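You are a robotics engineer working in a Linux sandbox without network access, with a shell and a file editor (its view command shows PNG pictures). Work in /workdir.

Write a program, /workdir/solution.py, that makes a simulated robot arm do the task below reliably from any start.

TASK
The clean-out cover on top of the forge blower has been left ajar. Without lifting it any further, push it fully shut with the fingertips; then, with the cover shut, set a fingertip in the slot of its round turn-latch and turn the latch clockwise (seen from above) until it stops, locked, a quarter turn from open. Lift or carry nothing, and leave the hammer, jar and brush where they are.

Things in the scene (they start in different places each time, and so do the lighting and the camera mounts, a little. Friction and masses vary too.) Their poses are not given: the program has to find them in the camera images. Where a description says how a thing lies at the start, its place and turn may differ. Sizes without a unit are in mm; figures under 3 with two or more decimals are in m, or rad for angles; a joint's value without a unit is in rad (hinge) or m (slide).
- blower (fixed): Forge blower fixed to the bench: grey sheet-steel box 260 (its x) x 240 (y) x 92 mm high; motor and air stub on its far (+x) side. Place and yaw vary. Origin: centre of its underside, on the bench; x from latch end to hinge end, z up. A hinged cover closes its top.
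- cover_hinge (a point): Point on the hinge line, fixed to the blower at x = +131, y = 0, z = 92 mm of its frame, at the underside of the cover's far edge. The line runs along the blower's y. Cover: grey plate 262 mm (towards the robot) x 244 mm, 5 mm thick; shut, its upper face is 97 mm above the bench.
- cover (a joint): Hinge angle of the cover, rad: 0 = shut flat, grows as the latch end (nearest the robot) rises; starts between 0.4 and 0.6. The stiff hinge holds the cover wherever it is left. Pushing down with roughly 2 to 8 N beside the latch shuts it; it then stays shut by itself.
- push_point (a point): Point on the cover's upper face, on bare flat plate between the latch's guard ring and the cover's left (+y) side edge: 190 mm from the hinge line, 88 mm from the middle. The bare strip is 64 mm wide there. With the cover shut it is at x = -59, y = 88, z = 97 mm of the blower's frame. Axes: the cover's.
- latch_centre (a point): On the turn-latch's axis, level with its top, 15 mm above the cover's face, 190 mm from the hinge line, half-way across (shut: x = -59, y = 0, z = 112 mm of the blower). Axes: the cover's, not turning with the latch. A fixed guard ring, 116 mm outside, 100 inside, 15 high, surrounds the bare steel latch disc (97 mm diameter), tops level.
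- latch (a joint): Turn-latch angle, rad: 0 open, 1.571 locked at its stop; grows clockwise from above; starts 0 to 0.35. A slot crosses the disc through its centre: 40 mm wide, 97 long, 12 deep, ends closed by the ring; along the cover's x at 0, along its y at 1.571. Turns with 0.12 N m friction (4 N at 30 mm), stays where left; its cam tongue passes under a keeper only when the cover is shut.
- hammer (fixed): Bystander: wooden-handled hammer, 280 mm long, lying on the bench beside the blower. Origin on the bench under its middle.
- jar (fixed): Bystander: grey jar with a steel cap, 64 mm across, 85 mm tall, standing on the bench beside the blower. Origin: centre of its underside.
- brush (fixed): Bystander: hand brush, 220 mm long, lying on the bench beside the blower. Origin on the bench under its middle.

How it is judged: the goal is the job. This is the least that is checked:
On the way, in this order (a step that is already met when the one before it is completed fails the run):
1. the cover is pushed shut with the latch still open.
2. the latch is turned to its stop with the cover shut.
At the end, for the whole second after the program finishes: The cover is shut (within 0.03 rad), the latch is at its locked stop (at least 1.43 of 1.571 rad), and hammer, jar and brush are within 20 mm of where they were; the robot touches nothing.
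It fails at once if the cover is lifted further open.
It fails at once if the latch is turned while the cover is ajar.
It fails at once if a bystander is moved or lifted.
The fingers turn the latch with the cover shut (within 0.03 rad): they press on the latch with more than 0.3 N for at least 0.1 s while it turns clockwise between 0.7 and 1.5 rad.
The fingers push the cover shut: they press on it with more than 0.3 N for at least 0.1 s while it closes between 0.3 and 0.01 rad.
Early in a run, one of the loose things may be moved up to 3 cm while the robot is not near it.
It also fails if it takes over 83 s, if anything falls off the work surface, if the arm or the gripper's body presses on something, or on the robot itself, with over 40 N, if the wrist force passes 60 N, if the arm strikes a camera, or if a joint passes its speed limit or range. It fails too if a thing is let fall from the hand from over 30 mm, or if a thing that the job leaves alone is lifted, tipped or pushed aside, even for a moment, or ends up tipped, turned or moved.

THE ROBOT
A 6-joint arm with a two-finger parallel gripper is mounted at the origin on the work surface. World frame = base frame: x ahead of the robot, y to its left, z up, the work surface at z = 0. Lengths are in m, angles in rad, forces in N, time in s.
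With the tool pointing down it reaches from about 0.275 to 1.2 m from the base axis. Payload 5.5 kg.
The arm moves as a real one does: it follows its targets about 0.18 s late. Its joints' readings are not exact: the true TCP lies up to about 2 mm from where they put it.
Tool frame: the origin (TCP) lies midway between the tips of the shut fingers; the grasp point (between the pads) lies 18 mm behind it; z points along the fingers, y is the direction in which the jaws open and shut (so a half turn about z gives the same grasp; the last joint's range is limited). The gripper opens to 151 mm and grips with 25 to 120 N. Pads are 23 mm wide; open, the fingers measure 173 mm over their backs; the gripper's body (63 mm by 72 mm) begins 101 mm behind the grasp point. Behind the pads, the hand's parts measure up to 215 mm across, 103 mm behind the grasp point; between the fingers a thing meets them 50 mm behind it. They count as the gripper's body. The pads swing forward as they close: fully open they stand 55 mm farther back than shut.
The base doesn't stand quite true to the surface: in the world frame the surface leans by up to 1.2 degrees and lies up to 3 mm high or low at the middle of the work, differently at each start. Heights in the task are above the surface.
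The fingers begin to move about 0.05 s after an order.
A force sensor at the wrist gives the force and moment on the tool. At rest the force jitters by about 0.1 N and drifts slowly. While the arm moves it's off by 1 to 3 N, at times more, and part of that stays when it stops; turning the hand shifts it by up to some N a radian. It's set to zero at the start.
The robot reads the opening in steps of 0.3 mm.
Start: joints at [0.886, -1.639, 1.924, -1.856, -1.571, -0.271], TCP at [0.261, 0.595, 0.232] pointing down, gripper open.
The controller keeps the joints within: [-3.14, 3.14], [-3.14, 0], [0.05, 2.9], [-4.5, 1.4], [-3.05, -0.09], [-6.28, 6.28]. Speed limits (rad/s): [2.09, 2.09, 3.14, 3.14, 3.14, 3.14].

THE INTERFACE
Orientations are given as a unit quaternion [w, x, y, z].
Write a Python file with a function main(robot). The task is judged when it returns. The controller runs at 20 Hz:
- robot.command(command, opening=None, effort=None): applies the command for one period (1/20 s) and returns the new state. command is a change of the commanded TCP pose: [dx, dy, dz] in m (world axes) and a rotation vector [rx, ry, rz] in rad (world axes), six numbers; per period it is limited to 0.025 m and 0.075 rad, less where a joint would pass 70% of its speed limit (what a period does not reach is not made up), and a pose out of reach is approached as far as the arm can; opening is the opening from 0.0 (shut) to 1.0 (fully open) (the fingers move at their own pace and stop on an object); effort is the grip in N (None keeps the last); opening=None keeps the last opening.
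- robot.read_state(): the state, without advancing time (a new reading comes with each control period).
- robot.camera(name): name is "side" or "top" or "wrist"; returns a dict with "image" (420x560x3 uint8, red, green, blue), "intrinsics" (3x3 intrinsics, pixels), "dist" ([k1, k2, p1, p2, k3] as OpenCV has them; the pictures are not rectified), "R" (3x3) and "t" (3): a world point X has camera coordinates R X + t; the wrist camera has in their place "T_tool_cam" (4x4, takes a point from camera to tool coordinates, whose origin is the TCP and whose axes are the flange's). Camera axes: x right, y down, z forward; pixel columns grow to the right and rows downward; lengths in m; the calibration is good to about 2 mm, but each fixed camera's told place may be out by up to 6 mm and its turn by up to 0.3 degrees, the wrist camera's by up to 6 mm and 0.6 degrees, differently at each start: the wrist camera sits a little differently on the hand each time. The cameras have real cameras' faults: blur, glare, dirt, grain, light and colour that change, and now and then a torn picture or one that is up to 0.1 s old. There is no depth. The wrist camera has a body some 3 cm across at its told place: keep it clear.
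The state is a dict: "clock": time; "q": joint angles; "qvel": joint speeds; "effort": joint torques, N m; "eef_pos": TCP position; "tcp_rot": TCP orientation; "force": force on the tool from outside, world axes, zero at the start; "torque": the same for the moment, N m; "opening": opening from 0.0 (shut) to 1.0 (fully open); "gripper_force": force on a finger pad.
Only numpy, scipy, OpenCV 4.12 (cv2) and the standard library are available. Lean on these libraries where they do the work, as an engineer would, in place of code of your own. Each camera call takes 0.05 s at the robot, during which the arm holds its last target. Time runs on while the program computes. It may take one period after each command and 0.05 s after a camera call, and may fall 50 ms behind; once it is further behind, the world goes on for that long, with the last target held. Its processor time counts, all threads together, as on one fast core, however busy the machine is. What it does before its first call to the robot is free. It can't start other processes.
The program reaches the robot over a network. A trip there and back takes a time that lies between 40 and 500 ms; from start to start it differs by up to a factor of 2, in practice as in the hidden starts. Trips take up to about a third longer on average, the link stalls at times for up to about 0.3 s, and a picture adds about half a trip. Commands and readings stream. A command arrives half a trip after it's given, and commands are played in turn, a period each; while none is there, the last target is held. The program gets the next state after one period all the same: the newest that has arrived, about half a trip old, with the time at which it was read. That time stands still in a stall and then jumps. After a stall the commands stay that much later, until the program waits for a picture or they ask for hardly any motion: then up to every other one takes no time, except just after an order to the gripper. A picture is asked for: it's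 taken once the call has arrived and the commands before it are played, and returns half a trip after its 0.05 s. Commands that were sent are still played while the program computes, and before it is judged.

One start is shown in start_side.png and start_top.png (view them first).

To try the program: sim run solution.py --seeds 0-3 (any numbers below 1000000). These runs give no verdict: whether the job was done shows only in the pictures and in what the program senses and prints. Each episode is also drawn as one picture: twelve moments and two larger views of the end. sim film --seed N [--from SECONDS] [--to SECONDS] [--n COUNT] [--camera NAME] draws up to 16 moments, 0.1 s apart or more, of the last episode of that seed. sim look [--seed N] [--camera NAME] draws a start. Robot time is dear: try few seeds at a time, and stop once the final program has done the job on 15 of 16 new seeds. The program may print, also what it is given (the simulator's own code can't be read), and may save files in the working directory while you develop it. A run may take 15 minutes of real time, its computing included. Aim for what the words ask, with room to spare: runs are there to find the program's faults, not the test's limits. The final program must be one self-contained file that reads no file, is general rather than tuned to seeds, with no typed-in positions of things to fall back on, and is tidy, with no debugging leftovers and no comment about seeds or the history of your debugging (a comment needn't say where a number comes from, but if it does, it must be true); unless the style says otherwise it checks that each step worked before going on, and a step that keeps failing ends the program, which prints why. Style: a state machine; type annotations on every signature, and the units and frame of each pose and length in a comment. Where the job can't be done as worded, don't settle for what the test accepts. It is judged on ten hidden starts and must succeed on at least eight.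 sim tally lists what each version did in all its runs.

View /workdir/start_side.png

View /workdir/start_top.png

```bash
cd /workdir; ls -la; sim --help; sim run --help; sim look --help; sim film --help; nproc; python3 -V
```

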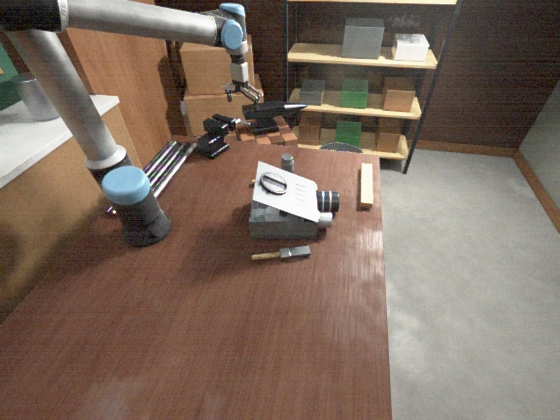

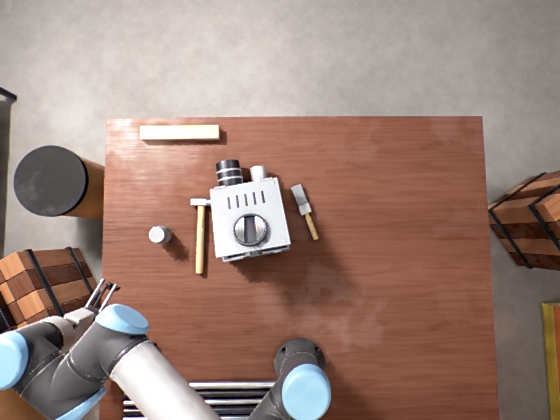

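```text
total 644
drwxr-xr-x  3 agent agent   4096 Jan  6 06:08 .
drwxr-xr-x 23 root  root    4096 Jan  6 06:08 ..
drwxr-xr-x  2 agent agent   4096 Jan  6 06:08 pics
-rw-r--r--  1 agent agent 381196 Jan  1  1970 start_side.png
-rw-r--r--  1 agent agent 261108 Jan  1  1970 start_top.png
usage: sim [-h] {run,look,film,tally} ...

positional arguments:
  {run,look,film,tally}

options:
  -h, --help            show this help message and exit
usage: sim run [-h] [--seeds SEEDS] [--film] program

positional arguments:
  program

options:
  -h, --help     show this help message and exit
  --seeds SEEDS
  --film
usage: sim look [-h] [--seed SEED] [--camera CAMERA]

options:
  -h, --help       show this help message and exit
  --seed SEED
  --camera CAMERA
usage: sim film [-h] [--seed SEED] [--from START] [--to STOP] [--n N]
                [--camera CAMERA]

options:
  -h, --help       show this help message and exit
  --seed SEED
  --from START
  --to STOP
  --n N
  --camera CAMERA
4
Python 3.13.15
```

```bash
cd /workdir; for s in 1 2 3; do sim look --seed $s; done; sim look --seed 1 --camera wrist; ls -la pics; python3 -c "import cv2,scipy,numpy;print(cv2.__version__,scipy.__version__,numpy.__version__)"; sim tally
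```

```text
picture: /workdir/pics/look_1.png
picture: /workdir/pics/look_2.png
picture: /workdir/pics/look_3.png
picture: /workdir/pics/look_4.png
total 868
drwxr-xr-x 2 agent agent   4096 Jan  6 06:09 .
drwxr-xr-x 3 agent agent   4096 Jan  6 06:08 ..
-rw-r--r-- 1 agent agent 251983 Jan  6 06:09 look_1.png
-rw-r--r-- 1 agent agent 254402 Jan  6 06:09 look_2.png
-rw-r--r-- 1 agent agent 261891 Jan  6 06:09 look_3.png
-rw-r--r-- 1 agent agent 106120 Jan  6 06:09 look_4.png
4.12.0 1.16.1 2.3.5
no runs yet
```

View /workdir/pics/look_1.png

View /workdir/pics/look_2.png

View /workdir/pics/look_3.png

View /workdir/pics/look_4.png

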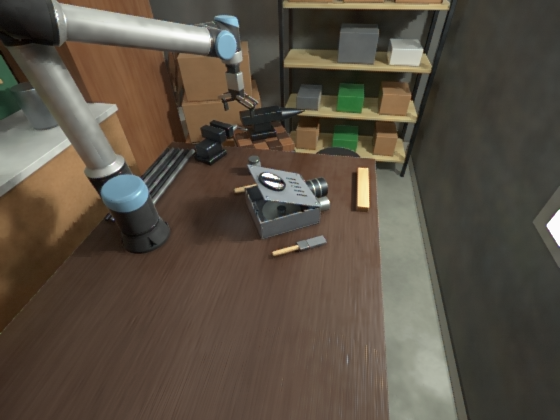

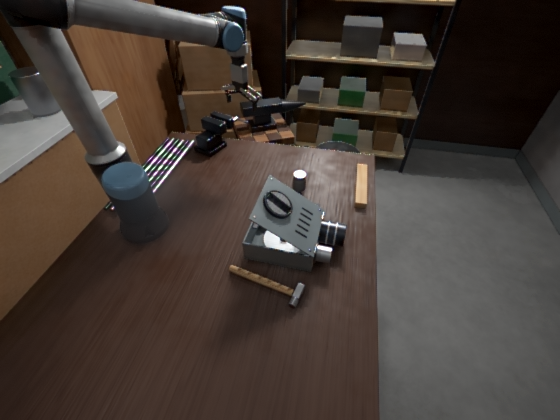

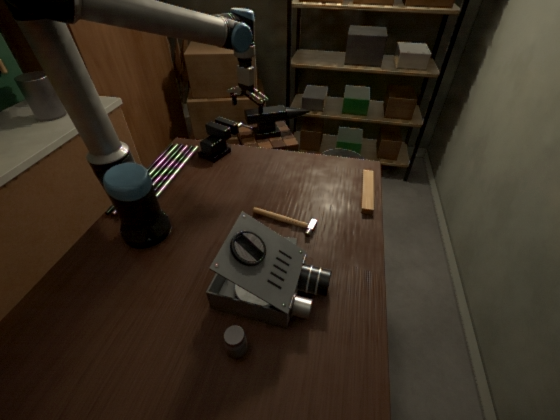

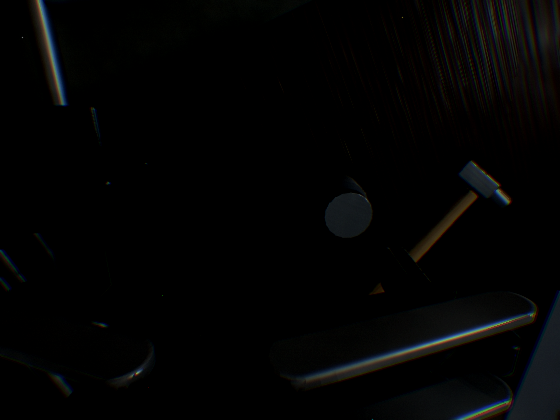

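```bash
cd /workdir; mkdir -p dev data; cat > dev/probe.py <<'E'
import numpy as np, pickle, time
def main(robot):
    s=robot.read_state(); print(s)
    d={'s':s}
    for n in ['top','side','wrist','top','side']:
        c=robot.camera(n); d.setdefault(n,[]).append(c)
        print(n,robot.read_state()['clock'],{k:np.round(v,4).tolist() for k,v in c.items() if k!='image'})
    pickle.dump(d,open('/workdir/data/probe_%d.pkl'%int(time.time()*1000%1e9),'wb'))
E
sim run dev/probe.py --seeds 1; ls data; for s in 1 2 3 4 5 6 7 8; do sim look --seed $s --camera top; done
```

```text
seed 1: ran (3.68 s)
  peaks (forces smoothed over 0.04 s; joint_speed as a share of its limit): {'wrist_N': 0.03, 'joint_speed': 0.0}
  printed:
    {'clock': 0.0, 'q': array([ 0.88600075, -1.63869827,  1.92420048, -1.85630236, -1.57079944,
           -0.27099822]), 'qvel': array([-0.00033336,  0.00037133, -0.00086565, -0.00032134,  0.00127016,
            0.00084452]), 'effort': array([-8.91979891e-01, -3.96927286e+01, -4.73283371e+01, -4.56090072e+00,
           -3.50728838e-02,  1.09002544e-02]), 'eef_pos': array([0.26137079, 0.5951531 , 0.23200975]), 'tcp_rot': array([9.01939769e-07, 8.37284024e-01, 5.46768198e-01, 2.29615626e-06]), 'force': array([0., 0., 0.]), 'torque': array([0.00593426, 0.00395594, 0.00223609]), 'gripper_force': 0.0, 'opening': 0.9998938992042441}
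    top 0.3167 {'intrinsics': [[342.4925, 0.0, 279.115], [0.0, 342.0988, 208.6512], [0.0, 0.0, 1.0]], 'dist': [-0.0547, 0.0615, 0.0004, 0.0008, -0.0205], 'R': [[-0.0202, -0.9998, -0.0011], [-0.997, 0.0202, -0.0751], [0.0751, -0.0004, -0.9972]], 't': [0.0906, 0.5779, 1.261]}
    side 0.825 {'intrinsics': [[304.71, 0.0, 283.595], [0.0, 304.71, 213.175], [0.0, 0.0, 1.0]], 'dist': [0.0, 0.0, 0.0, 0.0, 0.0], 'R': [[0.9823, 0.1834, -0.0379], [0.0973, -0.6726, -0.7336], [-0.1601, 0.7169, -0.6785]], 't': [-0.5731, 0.0988, 1.2758]}
    wrist 1.3 {'intrinsics': [[342.44, 0.0, 282.3262], [0.0, 342.0463, 209.6225], [0.0, 0.0, 1.0]], 'dist': [-0.0546, 0.0603, 0.0001, 0.0009, -0.0196], 'T_tool_cam': [[-0.0003, -0.9467, -0.3221, 0.0868], [1.0, -0.0006, 0.0009, 0.0166], [-0.001, -0.3221, 0.9467, -0.2237], [0.0, 0.0, 0.0, 1.0]]}
    top 1.7667 {'intrinsics': [[342.4925, 0.0, 279.115], [0.0, 342.0988, 208.6512], [0.0, 0.0, 1.0]], 'dist': [-0.0547, 0.0615, 0.0004, 0.0008, -0.0205], 'R': [[-0.0202, -0.9998, -0.0011], [-0.997, 0.0202, -0.0751], [0.0751, -0.0004, -0.9972]], 't': [0.0906, 0.5779, 1.261]}
    side 2.25 {'intrinsics': [[304.71, 0.0, 283.595], [0.0, 304.71, 213.175], [0.0, 0.0, 1.0]], 'dist': [0.0, 0.0, 0.0, 0.0, 0.0], 'R': [[0.9823, 0.1834, -0.0379], [0.0973, -0.6726, -0.7336], [-0.1601, 0.7169, -0.6785]], 't': [-0.5731, 0.0988, 1.2758]}
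1 run
probe_215778439.pkl
picture: /workdir/pics/look_5.png
picture: /workdir/pics/look_6.png
picture: /workdir/pics/look_7.png
picture: /workdir/pics/look_8.png
picture: /workdir/pics/look_9.png
picture: /workdir/pics/look_10.png
picture: /workdir/pics/look_11.png
picture: /workdir/pics/look_12.png
```

```bash
cd /workdir; python3 -c "
import cv2,numpy as np
ims=[cv2.imread(f'pics/look_{i}.png') for i in range(5,13)]
print(ims[0].shape)
ims=[cv2.resize(i[90:350,120:460],None,fx=1.5,fy=1.5,interpolation=cv2.INTER_CUBIC) for i in ims]
cv2.imwrite('pics/m.png',np.vstack([np.hstack(ims[:4]),np.hstack(ims[4:])]))"
```

View /workdir/pics/m.png

```text
(420, 560, 3)
```

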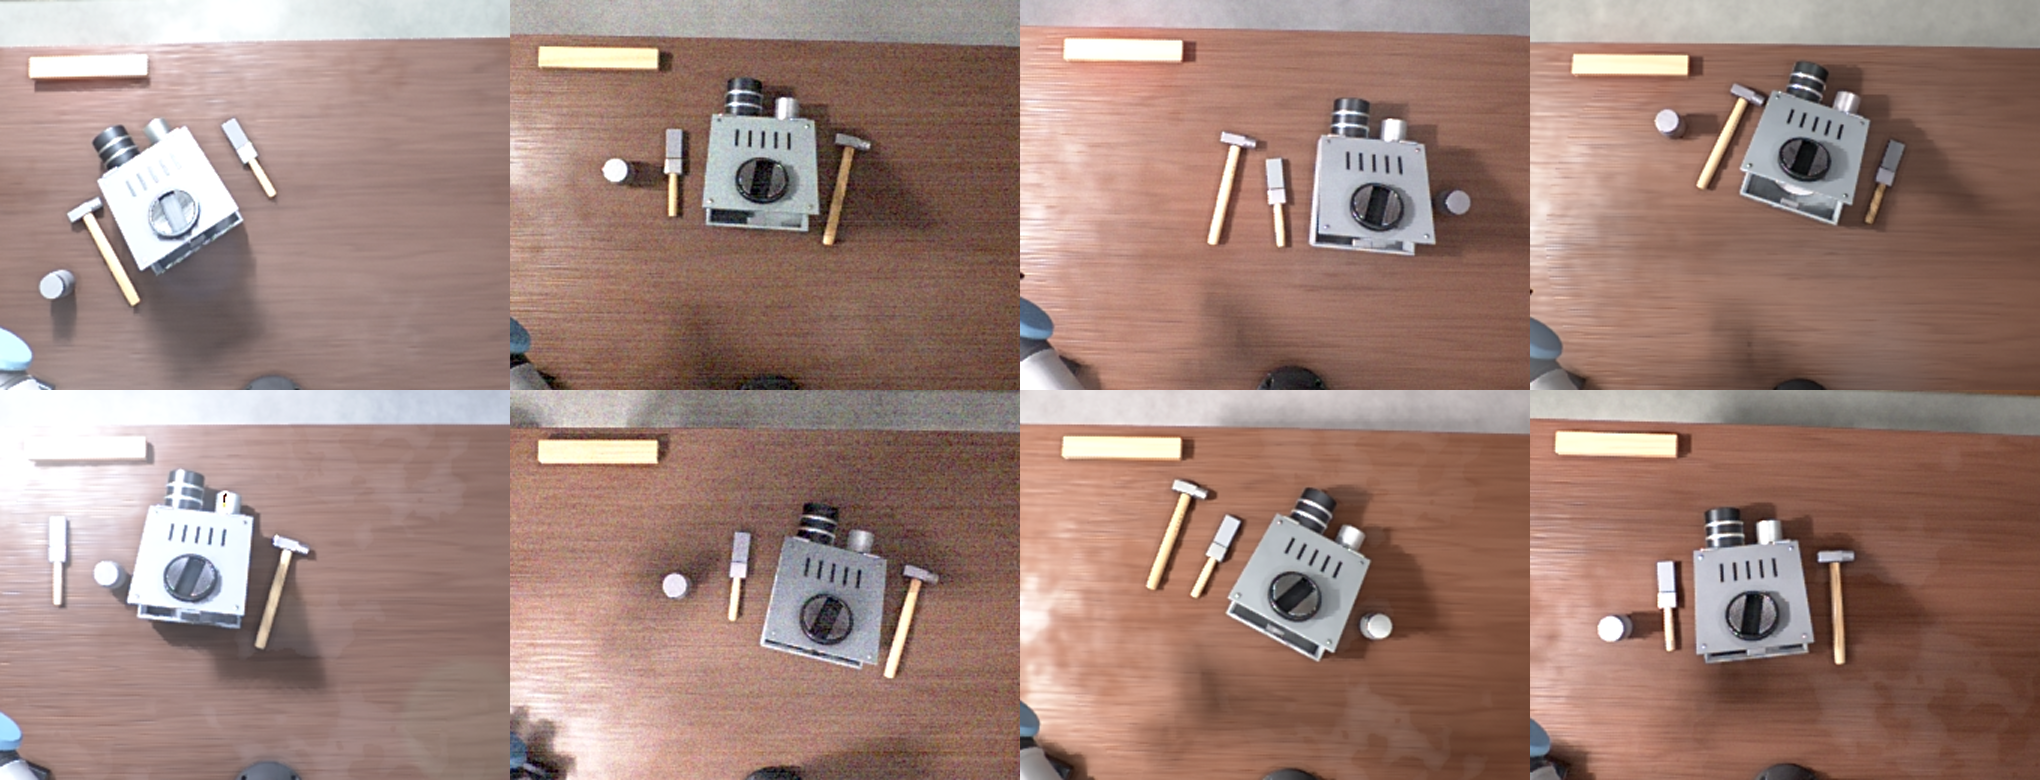

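```bash
cd /workdir; cat > dev/coarse.py <<'E'
import numpy as np, cv2
def model():
    P=[];T=[];
    for s in np.linspace(-.105,.105,10):
        P+= [(0,s,.005),(-.262,s,.005)]; T+=[(0,1,0)]*2
        P+= [(-.131+s,.122,.005),(-.131+s,-.122,.005)]; T+=[(1,0,0)]*2
    for a in np.linspace(0,2*np.pi,24,endpoint=False):
        P.append((-.19+.058*np.cos(a),.058*np.sin(a),.013));T.append((-np.sin(a),np.cos(a),0))
    return np.array(P),np.array(T,float)
def rot(yaw,a):
    c,s=np.cos(yaw),np.sin(yaw);ca,sa=np.cos(a),np.sin(a)
    return np.array([[c,-s,0],[s,c,0],[0,0,1]])@np.array([[ca,0,sa],[0,1,0],[-sa,0,ca]])
def proj(c,X):
    Y=X@c['R'].T+c['t'];x=Y[...,0]/Y[...,2];y=Y[...,1]/Y[...,2];r=x*x+y*y;k=c['dist'];f=1+r*(k[0]+r*(k[1]+r*k[4]));K=c['intrinsics']
    return np.stack([K[0,0]*x*f+K[0,2],K[1,1]*y*f+K[1,2]],-1)
def find(c):
    im=cv2.GaussianBlur(c['image'].astype(np.float32),(0,0),1.0)
    gx=cv2.Sobel(im,-1,1,0)/8;gy=cv2.Sobel(im,-1,0,1)/8
    maps=[]
    for k in range(12):
        a=k*np.pi/12
        e=np.abs(gx*np.cos(a)+gy*np.sin(a)).max(2)-np.abs(-gx*np.sin(a)+gy*np.cos(a)).max(2)
        e=np.maximum(e,0).astype(np.float32);e=e/(e+6)
        maps.append(cv2.GaussianBlur(cv2.dilate(e,np.ones((3,3))),(0,0),1.0))
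    maps=np.array(maps);P,T=model();best=[]
    xs,ys=np.meshgrid(np.arange(.35,.9,.012),np.arange(-.45,.45,.012));G=np.stack([xs.ravel(),ys.ravel(),0*xs.ravel()],1).astype(np.float32)
    for yaw in np.arange(-.8,.81,.08):
        for a in (.45,.55):
            R=rot(yaw,a);X=P@R.T+np.array([.131*np.cos(yaw),.131*np.sin(yaw),.092])
            m=X+G.mean(0);d=proj(c,m+.001*T@R.T)-proj(c,m);b=np.round((np.arctan2(d[:,1],d[:,0])+np.pi/2)/(np.pi/12)).astype(int)%12
            uv=np.round(proj(c,G[:,None]+X[None])).astype(int)
            s=maps[b[None],uv[...,1].clip(0,419),uv[...,0].clip(0,559)].mean(1);i=s.argmax()
            best.append((s[i],G[i,0],G[i,1],yaw,a))
    return max(best)
if __name__=='__main__':
    import pickle,glob,time
    c=pickle.load(open(glob.glob('data/probe*')[0],'rb'))['top'][0];out=[]
    for i in range(5,13):
        im=cv2.imread(f'pics/look_{i}.png');c['image']=im[...,::-1];t=time.time();b=find(c);print(np.round(b,3),time.time()-t)
        P,T=model();X=P@rot(b[3],b[4]).T+np.array([b[1]+.131*np.cos(b[3]),b[2]+.131*np.sin(b[3]),.092])
        for u in proj(c,X):cv2.circle(im,tuple(np.round(u).astype(int)),1,(0,255,0),-1)
        out.append(cv2.resize(im[90:350,120:460],None,fx=1.5,fy=1.5))
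    cv2.imwrite('pics/m.png',np.vstack([np.hstack(out[:4]),np.hstack(out[4:])]))
E
python3 dev/coarse.py
```

View /workdir/pics/m.png

```text
[0.779 0.53  0.246 0.56  0.45 ] 2.266695261001587
[ 0.779  0.59   0.054 -0.08   0.55 ] 1.6118340492248535
[ 0.753  0.53  -0.174 -0.08   0.45 ] 1.4639928340911865
[ 0.766  0.626 -0.006 -0.32   0.55 ] 1.3752100467681885
[ 0.765  0.578  0.186 -0.16   0.55 ] 1.498910903930664
[ 0.757  0.494 -0.09  -0.24   0.45 ] 1.3669791221618652
[ 0.792  0.53  -0.006 -0.48   0.55 ] 1.5886123180389404
[0.768 0.494 0.126 0.08  0.55 ] 1.5841474533081055
```

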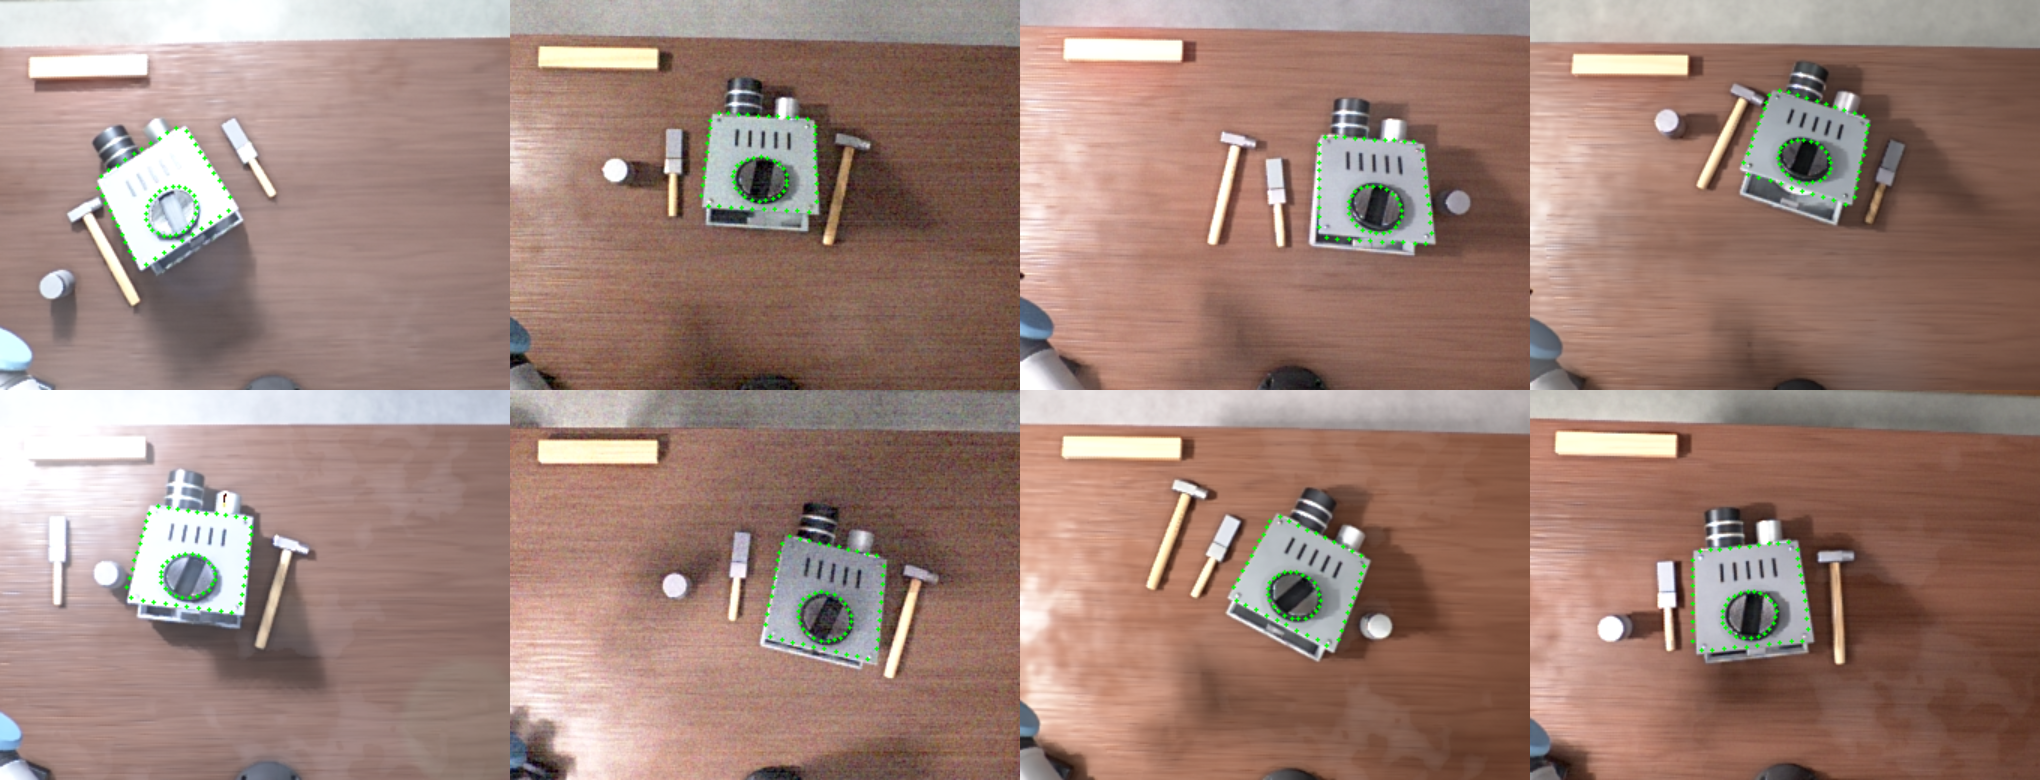

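```bash
cd /workdir; (sed '/^if __name__/,$d' dev/coarse.py; cat <<'E'
import pickle,time
from scipy.spatial.transform import Rotation as Ro
def Rq(q): return Ro.from_quat([q[1],q[2],q[3],q[0]]).as_matrix()
def main(robot):
    s=robot.read_state();p=s['eef_pos'].copy();R=Rq(s['tcp_rot']);yaw=np.arctan2(R[1,0],R[0,0]);log=[];pics=[]
    def step(d,dy=0,op=None):
        nonlocal p,yaw,s
        s=robot.command(np.r_[d,0,0,dy],op);p=p+d;yaw+=dy;log.append((p.copy(),yaw,s))
    def move(q,y=None,v=.3,op=None):
        d=np.array(q)-p;dy=0 if y is None else y-yaw
        n=int(max(np.linalg.norm(d)/v,abs(dy)/1.3)*20*1.5)+4;u=np.linspace(0,1,n+1);u=u*u*(3-2*u)
        for w in np.diff(u):step(d*w,dy*w,op)
    def wait(n,op=None):
        for _ in range(n):step(np.zeros(3),0,op)
    def pic(n,tag):
        c=robot.camera(n);c['state']=robot.read_state();c['tag']=tag;c['name']=n;pics.append(c);print(tag,n,c['state']['clock'],np.round(c['state']['eef_pos']-p,4));return c
    b=find(pic('top','start'));pic('side','start');print(b)
    _,x,y,by,a=b
    H=np.array([x+.131*np.cos(by),y+.131*np.sin(by),.092]);W=lambda v,a:H+rot(by,a)@np.array(v)
    L=W((-.19,0,0),0)
    move(p+[0,0,.1]);move([L[0],L[1],.33],by+np.pi/2);wait(12);pic('wrist','open')
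    move(p,by);wait(12);pic('wrist','open');move(p,by-np.pi/2);wait(12);pic('wrist','open')
    move(W((-.19,.09,.03),.6),by,op=0);wait(20);pic('wrist','shutfingers')
    for a in np.arange(.68,.08,-.01):step(W((-.19,.09,.005),a)-p)
    wait(10)
    for i in range(120):
        step(np.array([0,0,-.0003]))
        if s['force'][2]>18:break
    wait(15);move(p+[0,0,.03]);move([L[0],L[1],.2],by+np.pi/2,op=1);wait(20);pic('wrist','shut')
    move(p,by);wait(12);pic('wrist','shut');move(p,by-np.pi/2);wait(12);pic('wrist','shut');pic('side','shut')
    pickle.dump(dict(b=b,log=log,pics=pics),open('/workdir/data/p2_%d.pkl'%int(time.time()),'wb'))
E
) > dev/probe2.py; sim run dev/probe2.py --seeds 1; sim run dev/probe2.py --seeds 2; ls data
```

```text
seed 1: stopped at 22.05 s: the force at the wrist passed 60 N (22.05 s, 1.0 s of it while the program computed)
  peaks (forces smoothed over 0.04 s; joint_speed as a share of its limit): {'wrist_N': 60.35, 'joint_speed': 0.37}
  printed:
    start top 0.3167 [-0.  0.  0.]
    start side 1.7667 [-0. -0.  0.]
    (np.float32(0.7787501), np.float32(0.53), np.float32(0.246), np.float64(0.5599999999999994), 0.45)
    open wrist 5.9167 [0. 0. 0.]
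    open wrist 9.0083 [ 0. -0. -0.]
    open wrist 12.1 [0. 0. 0.]
    shutfingers wrist 15.5917 [ 0. -0. -0.]
seed 1 drawn, picture: /workdir/pics/film_2_1.png
1 run
seed 2: stopped at 24.80 s: the force at the wrist passed 60 N (24.8 s, 1.38 s of it while the program computed)
  peaks (forces smoothed over 0.04 s; joint_speed as a share of its limit): {'wrist_N': 60.89, 'joint_speed': 0.37}
  printed:
    start top 0.4333 [0. 0. 0.]
    start side 2.4583 [-0.  0.  0.]
    (np.float32(0.7621822), np.float32(0.59), np.float32(0.042), np.float64(-0.0800000000000004), 0.55)
    open wrist 7.7083 [ 0. -0.  0.]
    open wrist 10.9583 [0. 0. 0.]
    open wrist 14.25 [ 0. -0.  0.]
    shutfingers wrist 17.9417 [0. 0. 0.]
seed 2 drawn, picture: /workdir/pics/film_3_2.png
1 run
probe_215778439.pkl
```

View /workdir/pics/film_2_1.png

View /workdir/pics/film_3_2.png

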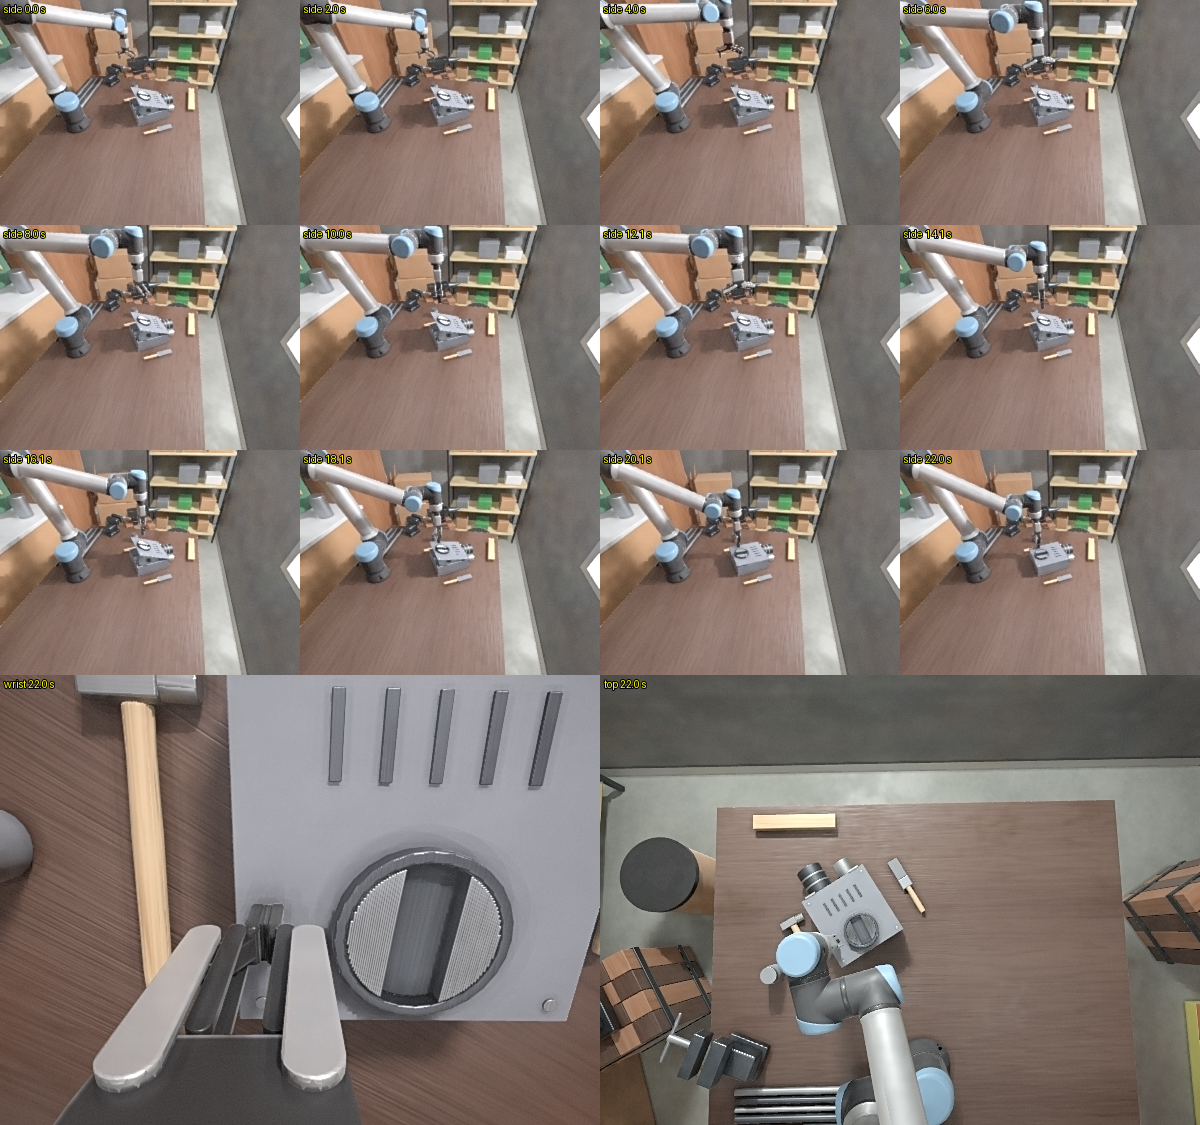

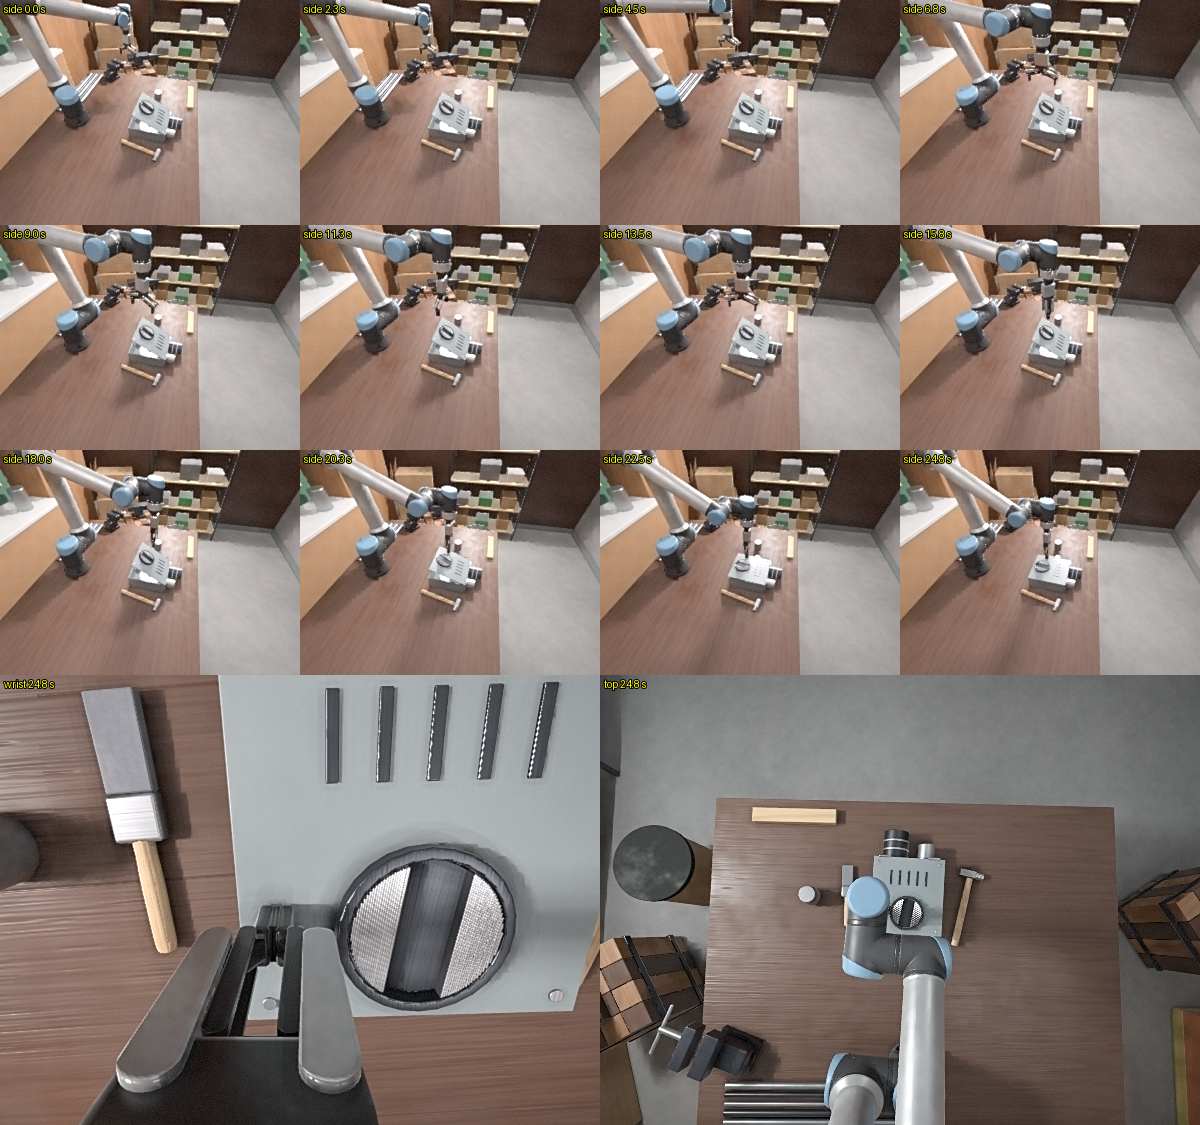

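```bash
cd /workdir; python3 - <<'E'
s=open('dev/probe2.py').read()
s=s.replace("    b=find(pic","    fn='/workdir/data/p2_%d.pkl'%int(time.time())\n    def save():pickle.dump(dict(b=b,log=log,pics=pics),open(fn,'wb'))\n    b=find(pic")
s=s.replace("np.arange(.68,.08,-.01)","np.arange(.68,.055,-.01)")
s=s.replace("    wait(10)\n    for i in range(120):","    wait(15);save();f0=s['force'][2]\n    for i in range(300):").replace("-.0003","-.00007").replace(">18:break",">f0+8:break")
s=s.replace("wait(15);move(p+[0,0,.03])","save();wait(20);move(p+[0,0,.03]);save()")
s=s.replace("    pickle.dump(dict(b=b,log=log,pics=pics),open('/workdir/data/p2_%d.pkl'%int(time.time()),'wb'))","    save()")
open('dev/probe2.py','w').write(s)
E
sim run dev/probe2.py --seeds 1; python3 - <<'E'
import pickle,glob,numpy as np,cv2
d=pickle.load(open(sorted(glob.glob('/workdir/data/p2*'))[-1],'rb'))
for i,(p,y,s) in enumerate(d['log']):
    if p[2]<.23 and (i%4==0 or s['force'][2]>10):print(i,round(s['clock'],2),np.round(p[2]*1e3,2),np.round((s['eef_pos']-p)*1e3,2),np.round(s['force'],1),np.round(s['torque'],2))
w=[c['image'][...,::-1] for c in d['pics'] if c['name']=='wrist']
w+=[w[0]*0]*(8-len(w))
cv2.imwrite('/workdir/pics/m.png',np.vstack([np.hstack(w[:4]),np.hstack(w[4:])]))
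E
```

View /workdir/pics/m.png

```text
seed 1: ran (39.27 s, 1.0 s of it while the program computed)
  peaks (forces smoothed over 0.04 s; joint_speed as a share of its limit): {'wrist_N': 29.25, 'joint_speed': 0.41}
  printed:
    start top 0.3167 [-0.  0.  0.]
    start side 1.7667 [-0. -0.  0.]
    (np.float32(0.7787501), np.float32(0.53), np.float32(0.246), np.float64(0.5599999999999994), 0.45)
    open wrist 5.9167 [0. 0. 0.]
    open wrist 9.0083 [ 0. -0. -0.]
    open wrist 12.1 [0. 0. 0.]
    shutfingers wrist 15.5917 [ 0. -0. -0.]
    shut wrist 31.1417 [-0. -0.  0.]
    shut wrist 34.2583 [-0. -0.  0.]
    shut wrist 37.3333 [-0. -0. -0.]
    shut side 37.825 [-0. -0. -0.]
seed 1 drawn, picture: /workdir/pics/film_4_1.png
1 run
212 13.95 225.74 [  1.33 -23.68  24.37] [-1.4  0.5 -0.2] [ 0.02 -0.01  0.  ]
216 14.14 224.04 [  0.76 -13.79  14.19] [-0.5  0.2  0.3] [0.02 0.   0.  ]
220 14.35 224.04 [ 0.23 -4.81  4.88] [-0.6 -0.1  0.2] [ 0.03 -0.01  0.  ]
224 14.53 224.04 [-0.   -1.09  1.03] [-0.8  0.4 -0.2] [ 0.03 -0.   -0.  ]
228 14.76 224.04 [-0.01 -0.09  0.08] [-0.3  0.2  0. ] [ 0.   -0.01  0.  ]
232 14.95 224.04 [ 0.   -0.01  0.01] [-0.3 -0.1  0.1] [-0.   -0.01 -0.  ]
236 15.68 215.36 [4.   2.5  8.68] [-0.4 -0.2  0.2] [-0.01 -0.    0.  ]
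240 15.86 209.48 [ 8.08  5.06 14.56] [-0.5  0.   0.1] [-0. -0.  0.]
244 16.04 203.41 [11.06  6.78 18.32] [-0.2 -0.1 -0. ] [ 0.03 -0.06  0.  ]
248 16.26 197.16 [ 9.24  5.8  15.03] [-0.3  0.2  0. ] [-0. -0.  0.]
252 16.47 190.75 [ 8.82  5.52 15.33] [-0.4  0.1 -0.4] [-0.01 -0.    0.  ]
256 16.67 184.17 [ 8.4   5.26 15.88] [-0.4 -0.4  0.2] [-0.01 -0.    0.  ]
260 16.86 177.45 [ 8.01  5.01 16.54] [-0.1  0.1 -0.4] [-0.01  0.    0.  ]
264 17.07 170.59 [ 7.18  4.49 16.36] [-0.4 -0.3 -0.4] [-0.   -0.    0.01]
268 17.23 163.61 [ 7.29  4.56 18.12] [0.4 0.4 2.7] [ 0.22 -0.17 -0.  ]
272 17.47 156.51 [ 6.38  3.99 17.51] [0.3 1.2 2.1] [ 0.46 -0.11 -0.01]
276 17.67 149.31 [ 5.78  3.67 17.78] [-0.1  1.6  1.9] [ 0.69 -0.17 -0.02]
280 17.85 142.02 [ 5.38  3.43 18.62] [0.7 1.9 2. ] [ 0.71 -0.19 -0.02]
284 18.05 134.65 [ 4.75  3.02 18.84] [0.4 1.9 1.8] [ 0.66 -0.18 -0.02]
288 18.26 127.21 [ 4.04  2.57 18.73] [0.7 1.7 2. ] [ 0.6  -0.16 -0.01]
292 18.46 119.71 [ 3.41  2.17 18.88] [-0.2  1.2  2. ] [ 0.62 -0.13 -0.02]
296 18.68 112.17 [ 2.65  1.7  18.39] [0.1 1.  1.6] [ 0.61 -0.1  -0.01]
300 18.88 108.38 [ 1.78  1.15 14.69] [-0.4  1.2  2.2] [ 0.56 -0.06 -0.02]
304 19.07 108.38 [0.89 0.59 7.47] [-0.5  1.   1.6] [ 0.53 -0.03 -0.01]
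308 19.27 108.38 [0.25 0.18 1.5 ] [0.3 0.7 1.2] [ 0.44 -0.2  -0.01]
312 19.48 108.38 [0.17 0.13 0.31] [0.1 1.1 1.5] [ 0.42 -0.08 -0.01]
316 19.67 108.17 [0.17 0.13 0.4 ] [-0.2  0.9  1.6] [ 0.42 -0.04 -0.01]
320 19.87 107.89 [0.16 0.13 0.66] [-0.1  1.   1.5] [ 0.42 -0.04 -0.01]
324 20.06 107.61 [0.16 0.12 0.85] [-0.5  1.1  1.8] [ 0.41 -0.02 -0.01]
328 20.27 107.33 [0.15 0.12 0.86] [-0.3  1.   1.4] [ 0.38  0.02 -0.01]
332 20.48 107.05 [0.13 0.11 0.84] [-0.4  0.9  1.4] [ 0.36  0.05 -0.01]
336 20.67 106.77 [0.12 0.11 0.85] [-0.5  0.7  1.4] [ 0.34  0.1  -0.02]
340 20.86 106.49 [0.11 0.1  0.84] [-0.7  0.2  1.6] [ 0.32  0.15 -0.01]
344 21.07 106.21 [0.09 0.1  0.78] [-0.9  0.4  1.7] [ 0.28  0.17 -0.02]
348 21.27 105.93 [0.08 0.09 0.79] [-0.5  0.4  1.6] [ 0.27  0.21 -0.01]
352 21.47 105.65 [0.07 0.09 0.79] [-1.   0.4  1.7] [ 0.25  0.25 -0.02]
356 21.67 105.37 [0.05 0.08 0.76] [-1.2  0.4  2. ] [ 0.23  0.28 -0.01]
360 21.87 105.09 [0.04 0.07 0.74] [-1.3  0.1  2.1] [ 0.2   0.32 -0.02]
364 22.03 104.81 [0.03 0.07 0.78] [-1.3  0.6  1.6] [ 0.19  0.35 -0.01]
368 22.27 104.53 [0.02 0.06 0.74] [-1.   0.2  1.8] [ 0.16  0.38 -0.01]
372 22.48 104.25 [0.   0.06 0.72] [-1.2  0.5  1.8] [0.14 0.41 0.  ]
376 22.67 103.97 [-0.01  0.05  0.72] [-1.4  0.2  1.8] [ 0.12  0.44 -0.  ]
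380 22.88 103.69 [-0.01  0.05  0.71] [-1.3  0.4  2.1] [ 0.1   0.45 -0.  ]
384 23.07 103.41 [-0.02  0.05  0.71] [-1.6  0.7  2.2] [ 0.09  0.48 -0.  ]
388 23.27 103.13 [-0.02  0.04  0.71] [-1.7  0.2  2. ] [ 0.07  0.47 -0.01]
392 23.47 102.85 [-0.02  0.04  0.72] [-1.5  0.1  2.2] [ 0.04  0.48 -0.  ]
396 23.68 102.57 [-0.03  0.04  0.71] [-1.7  0.   2.1] [ 0.03  0.49 -0.  ]
400 23.88 102.29 [-0.03  0.03  0.7 ] [-1.4  0.2  2.1] [ 0.01  0.49 -0.01]
404 24.06 102.01 [-0.03  0.03  0.73] [-1.6  0.1  1.7] [-0.    0.5  -0.01]
408 24.26 101.73 [-0.03  0.02  0.73] [-1.5  0.   1.9] [-0.01  0.49 -0.  ]
412 24.48 101.45 [-0.03  0.02  0.7 ] [-1.6 -0.3  1.8] [-0.03  0.51  0.  ]
416 24.67 101.17 [-0.03  0.02  0.71] [-1.6 -0.   1.9] [-0.04  0.5  -0.01]
420 24.87 100.89 [-0.03  0.02  0.71] [-1.6 -0.   1.9] [-0.04  0.5  -0.  ]
424 25.07 100.61 [-0.03  0.02  0.71] [-1.5 -0.4  1.8] [-0.06  0.51  0.  ]
428 25.27 100.33 [-0.03  0.01  0.7 ] [-1.5 -0.2  2.1] [-0.06  0.5   0.01]
432 25.48 100.05 [-0.03  0.01  0.7 ] [-1.4  0.1  1.9] [-0.07  0.49  0.  ]
436 25.67 99.77 [-0.03  0.01  0.71] [-1.3 -0.2  1.9] [-0.07  0.51 -0.01]
440 25.87 99.49 [-0.04  0.01  0.71] [-1.6  0.2  1.6] [-0.07  0.47  0.  ]
444 26.07 99.21 [-0.02  0.01  0.74] [-2.6 -0.7  4.5] [-0.24  1.04  0.  ]
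448 26.27 98.93 [0.01 0.02 0.93] [-5.8 -1.8 10.1] [-0.69  2.34  0.01]
449 26.32 98.93 [0.02 0.02 0.91] [-6.6 -2.1 11.7] [-0.81  2.68  0.01]
450 26.38 98.93 [0.03 0.02 0.89] [-7.6 -2.4 13.3] [-0.96  3.1   0.01]
451 26.42 98.93 [0.04 0.02 0.87] [-8.7 -2.8 14.7] [-1.07  3.41  0.01]
452 26.47 98.93 [0.05 0.02 0.85] [-9.4 -2.8 16.3] [-1.2   3.77  0.01]
453 26.52 98.93 [0.06 0.02 0.84] [-10.2  -3.2  18.2] [-1.34  4.15  0.02]
454 26.57 98.93 [0.07 0.02 0.81] [-11.4  -3.8  20.1] [-1.5   4.61  0.01]
455 26.62 98.93 [0.07 0.02 0.79] [-12.1  -4.   21.6] [-1.63  4.97  0.02]
456 26.68 98.93 [0.08 0.02 0.77] [-13.2  -4.4  23.6] [-1.76  5.36  0.02]
457 26.72 98.93 [0.08 0.03 0.77] [-13.7  -4.4  23.9] [-1.83  5.54  0.02]
458 26.75 98.93 [0.09 0.03 0.76] [-14.   -4.7  24.3] [-1.87  5.63  0.02]
459 26.79 98.93 [0.09 0.02 0.76] [-14.   -4.6  24.9] [-1.89  5.7   0.02]
460 26.8 98.93 [0.09 0.03 0.76] [-14.3  -4.9  24.9] [-1.9   5.72  0.01]
461 26.8 98.93 [0.09 0.03 0.76] [-14.3  -4.9  24.9] [-1.9   5.72  0.01]
462 26.97 98.93 [0.09 0.03 0.76] [-14.6  -4.8  25.1] [-1.93  5.82  0.02]
463 27.02 98.93 [0.09 0.03 0.76] [-14.3  -4.9  25. ] [-1.94  5.82  0.02]
464 27.07 98.93 [0.09 0.02 0.76] [-14.3  -4.6  25.1] [-1.94  5.83  0.02]
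465 27.12 98.93 [0.1  0.03 0.76] [-14.3  -4.7  25.3] [-1.94  5.83  0.01]
466 27.16 98.93 [0.1  0.03 0.76] [-14.3  -4.7  25. ] [-1.94  5.83  0.02]
467 27.22 98.93 [0.1  0.03 0.76] [-14.3  -5.   25.2] [-1.95  5.83  0.02]
468 27.27 98.93 [0.1  0.03 0.76] [-14.5  -4.8  25.1] [-1.94  5.83  0.02]
469 27.32 100.6 [ 0.1   0.03 -0.9 ] [-14.3  -4.9  25.3] [-1.94  5.83  0.01]
470 27.38 104.88 [ 0.09  0.03 -5.19] [-14.5  -4.9  25.2] [-1.94  5.83  0.02]
471 27.42 110.74 [  0.09   0.03 -11.05] [-14.4  -5.   25.1] [-1.94  5.83  0.01]
472 27.46 117.13 [  0.09   0.03 -17.44] [-14.5  -5.1  25.3] [-1.94  5.84  0.02]
473 27.48 122.99 [  0.1    0.03 -23.29] [-14.3  -4.8  25.3] [-1.96  5.83  0.02]
474 27.57 127.27 [  0.09   0.03 -27.58] [-14.3  -4.8  25.2] [-1.94  5.83  0.02]
475 27.62 128.93 [  0.1    0.03 -29.24] [-14.4  -4.9  25.2] [-1.94  5.82  0.02]
476 27.68 129.07 [ -0.03   0.17 -29.29] [-10.1  -3.6  17. ] [-1.32  4.15  0.01]
480 27.86 131.99 [ -2.25   3.23 -24.38] [-0.4  0.1 -0.7] [-0.01 -0.    0.  ]
484 28.07 138.11 [ -5.77   9.9  -12.92] [0.  0.1 0.7] [0.01 0.   0.  ]
488 28.26 146.57 [-10.72  17.47 -16.74] [-0.9 -0.3  0.2] [ 0.02  0.02 -0.  ]
492 28.48 156.53 [-14.13  22.86 -21.29] [ 0.4 -0.1  0.7] [ 0.02  0.02 -0.01]
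496 28.67 167.13 [-16.56  26.87 -24.95] [-0.3 -0.3  0.1] [0.01 0.01 0.  ]
500 28.88 177.51 [-17.23  27.99 -25.97] [0.3 0.1 1.1] [ 0.01  0.   -0.  ]
504 29.07 186.83 [-16.87  27.48 -25.48] [ 0.6  0.2 -0.8] [ 0.   -0.01  0.  ]
508 29.27 194.23 [-14.81  24.16 -22.39] [-0.1 -0.1 -0.9] [-0.01 -0.    0.  ]
512 29.47 198.86 [-11.3   18.48 -17.11] [ 0.3  1.1 -0.1] [-0.01 -0.01 -0.01]
516 29.67 200.0 [-6.46 10.61 -9.81] [ 1.8  0.9 -0. ] [-0.02 -0.02 -0.01]
520 29.88 200.0 [-2.26  3.78 -3.47] [0.4 1.  0.4] [-0.04 -0.02 -0.01]
524 30.07 200.0 [-0.4   0.73 -0.65] [0.5 0.9 0.4] [-0.02 -0.02 -0.  ]
528 30.27 200.0 [-0.04  0.08 -0.07] [ 0.5  1.  -0. ] [-0.   -0.01 -0.02]
532 30.48 200.0 [-0.    0.01 -0.  ] [0.7 1.3 0.1] [-0.01 -0.01 -0.02]
536 31.19 200.0 [-0. -0.  0.] [ 0.6  1.1 -0.3] [ 0.   -0.02 -0.02]
540 31.38 200.0 [-0. -0.  0.] [ 0.7  0.8 -0.1] [-0.01 -0.01 -0.01]
544 31.58 200.0 [ 0. -0.  0.] [ 0.5  1.1 -0.1] [ 0.   -0.01 -0.01]
548 31.78 200.0 [ 0. -0.  0.] [0.5 0.8 0.3] [ 0.   -0.01 -0.  ]
552 31.98 200.0 [-0. -0.  0.] [ 0.3  0.9 -0.3] [ 0.   -0.01 -0.  ]
556 32.19 200.0 [ 0. -0.  0.] [0.1 0.5 0.2] [-0. -0. -0.]
560 32.38 200.0 [ 0. -0. -0.] [ 0.6  1.5 -0.3] [ 0.   -0.01 -0.  ]
564 32.58 200.0 [-0. -0.  0.] [ 0.3  0.2 -0.4] [-0.   -0.01 -0.  ]
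568 32.78 200.0 [-0. -0. -0.] [-0.2  0.6  0.7] [-0.   -0.01 -0.01]
572 32.98 200.0 [ 0.   -0.01  0.  ] [-0.6  0.3  0.9] [-0.01 -0.    0.  ]
576 33.17 200.0 [-0.   -0.   -0.01] [-0.5  0.2  0.2] [-0.01 -0.01  0.  ]
580 33.38 200.0 [-0. -0.  0.] [-0.8 -0.3 -0.5] [-0.01 -0.   -0.01]
584 33.58 200.0 [-0.  0.  0.] [-0.7 -0.1  0.2] [ 0. -0.  0.]
588 34.32 200.0 [-0.  0.  0.] [-0.3 -0.1 -0. ] [-0.01 -0.   -0.  ]
592 34.51 200.0 [-0. -0. -0.] [-0.4 -0.   0. ] [-0.01 -0.01  0.01]
596 34.71 200.0 [ 0. -0.  0.] [-0.8 -0.6 -0.1] [-0.02 -0.01 -0.  ]
600 34.9 200.0 [-0. -0.  0.] [-0.2 -0.7 -0.2] [-0.01  0.   -0.  ]
604 35.1 200.0 [0. 0. 0.] [-0.1 -0.2  0.7] [-0.01 -0.01  0.01]
608 35.31 200.0 [-0. -0. -0.] [-0.1 -0.3 -0.1] [-0.   -0.01  0.  ]
612 35.51 200.0 [-0.  0. -0.] [-0.3 -0.9  0.7] [-0.01 -0.01 -0.  ]
616 35.71 200.0 [ 0. -0.  0.] [-0.8 -0.8  0.9] [-0.   -0.01  0.  ]
620 35.92 200.0 [ 0. -0.  0.] [-1.8  0.6  1. ] [-0.01 -0.   -0.02]
624 36.12 200.0 [-0. -0. -0.] [-2.2  0.  -0.1] [-0.01  0.   -0.01]
628 36.32 200.0 [-0. -0. -0.] [-1.   0.3 -0.6] [-0.   -0.01 -0.02]
632 36.52 200.0 [-0. -0.  0.] [-1.2  0.5 -0.4] [-0.    0.01 -0.02]
636 36.7 200.0 [-0. -0.  0.] [-1.5  0.6  0.6] [-0.01  0.   -0.02]
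```

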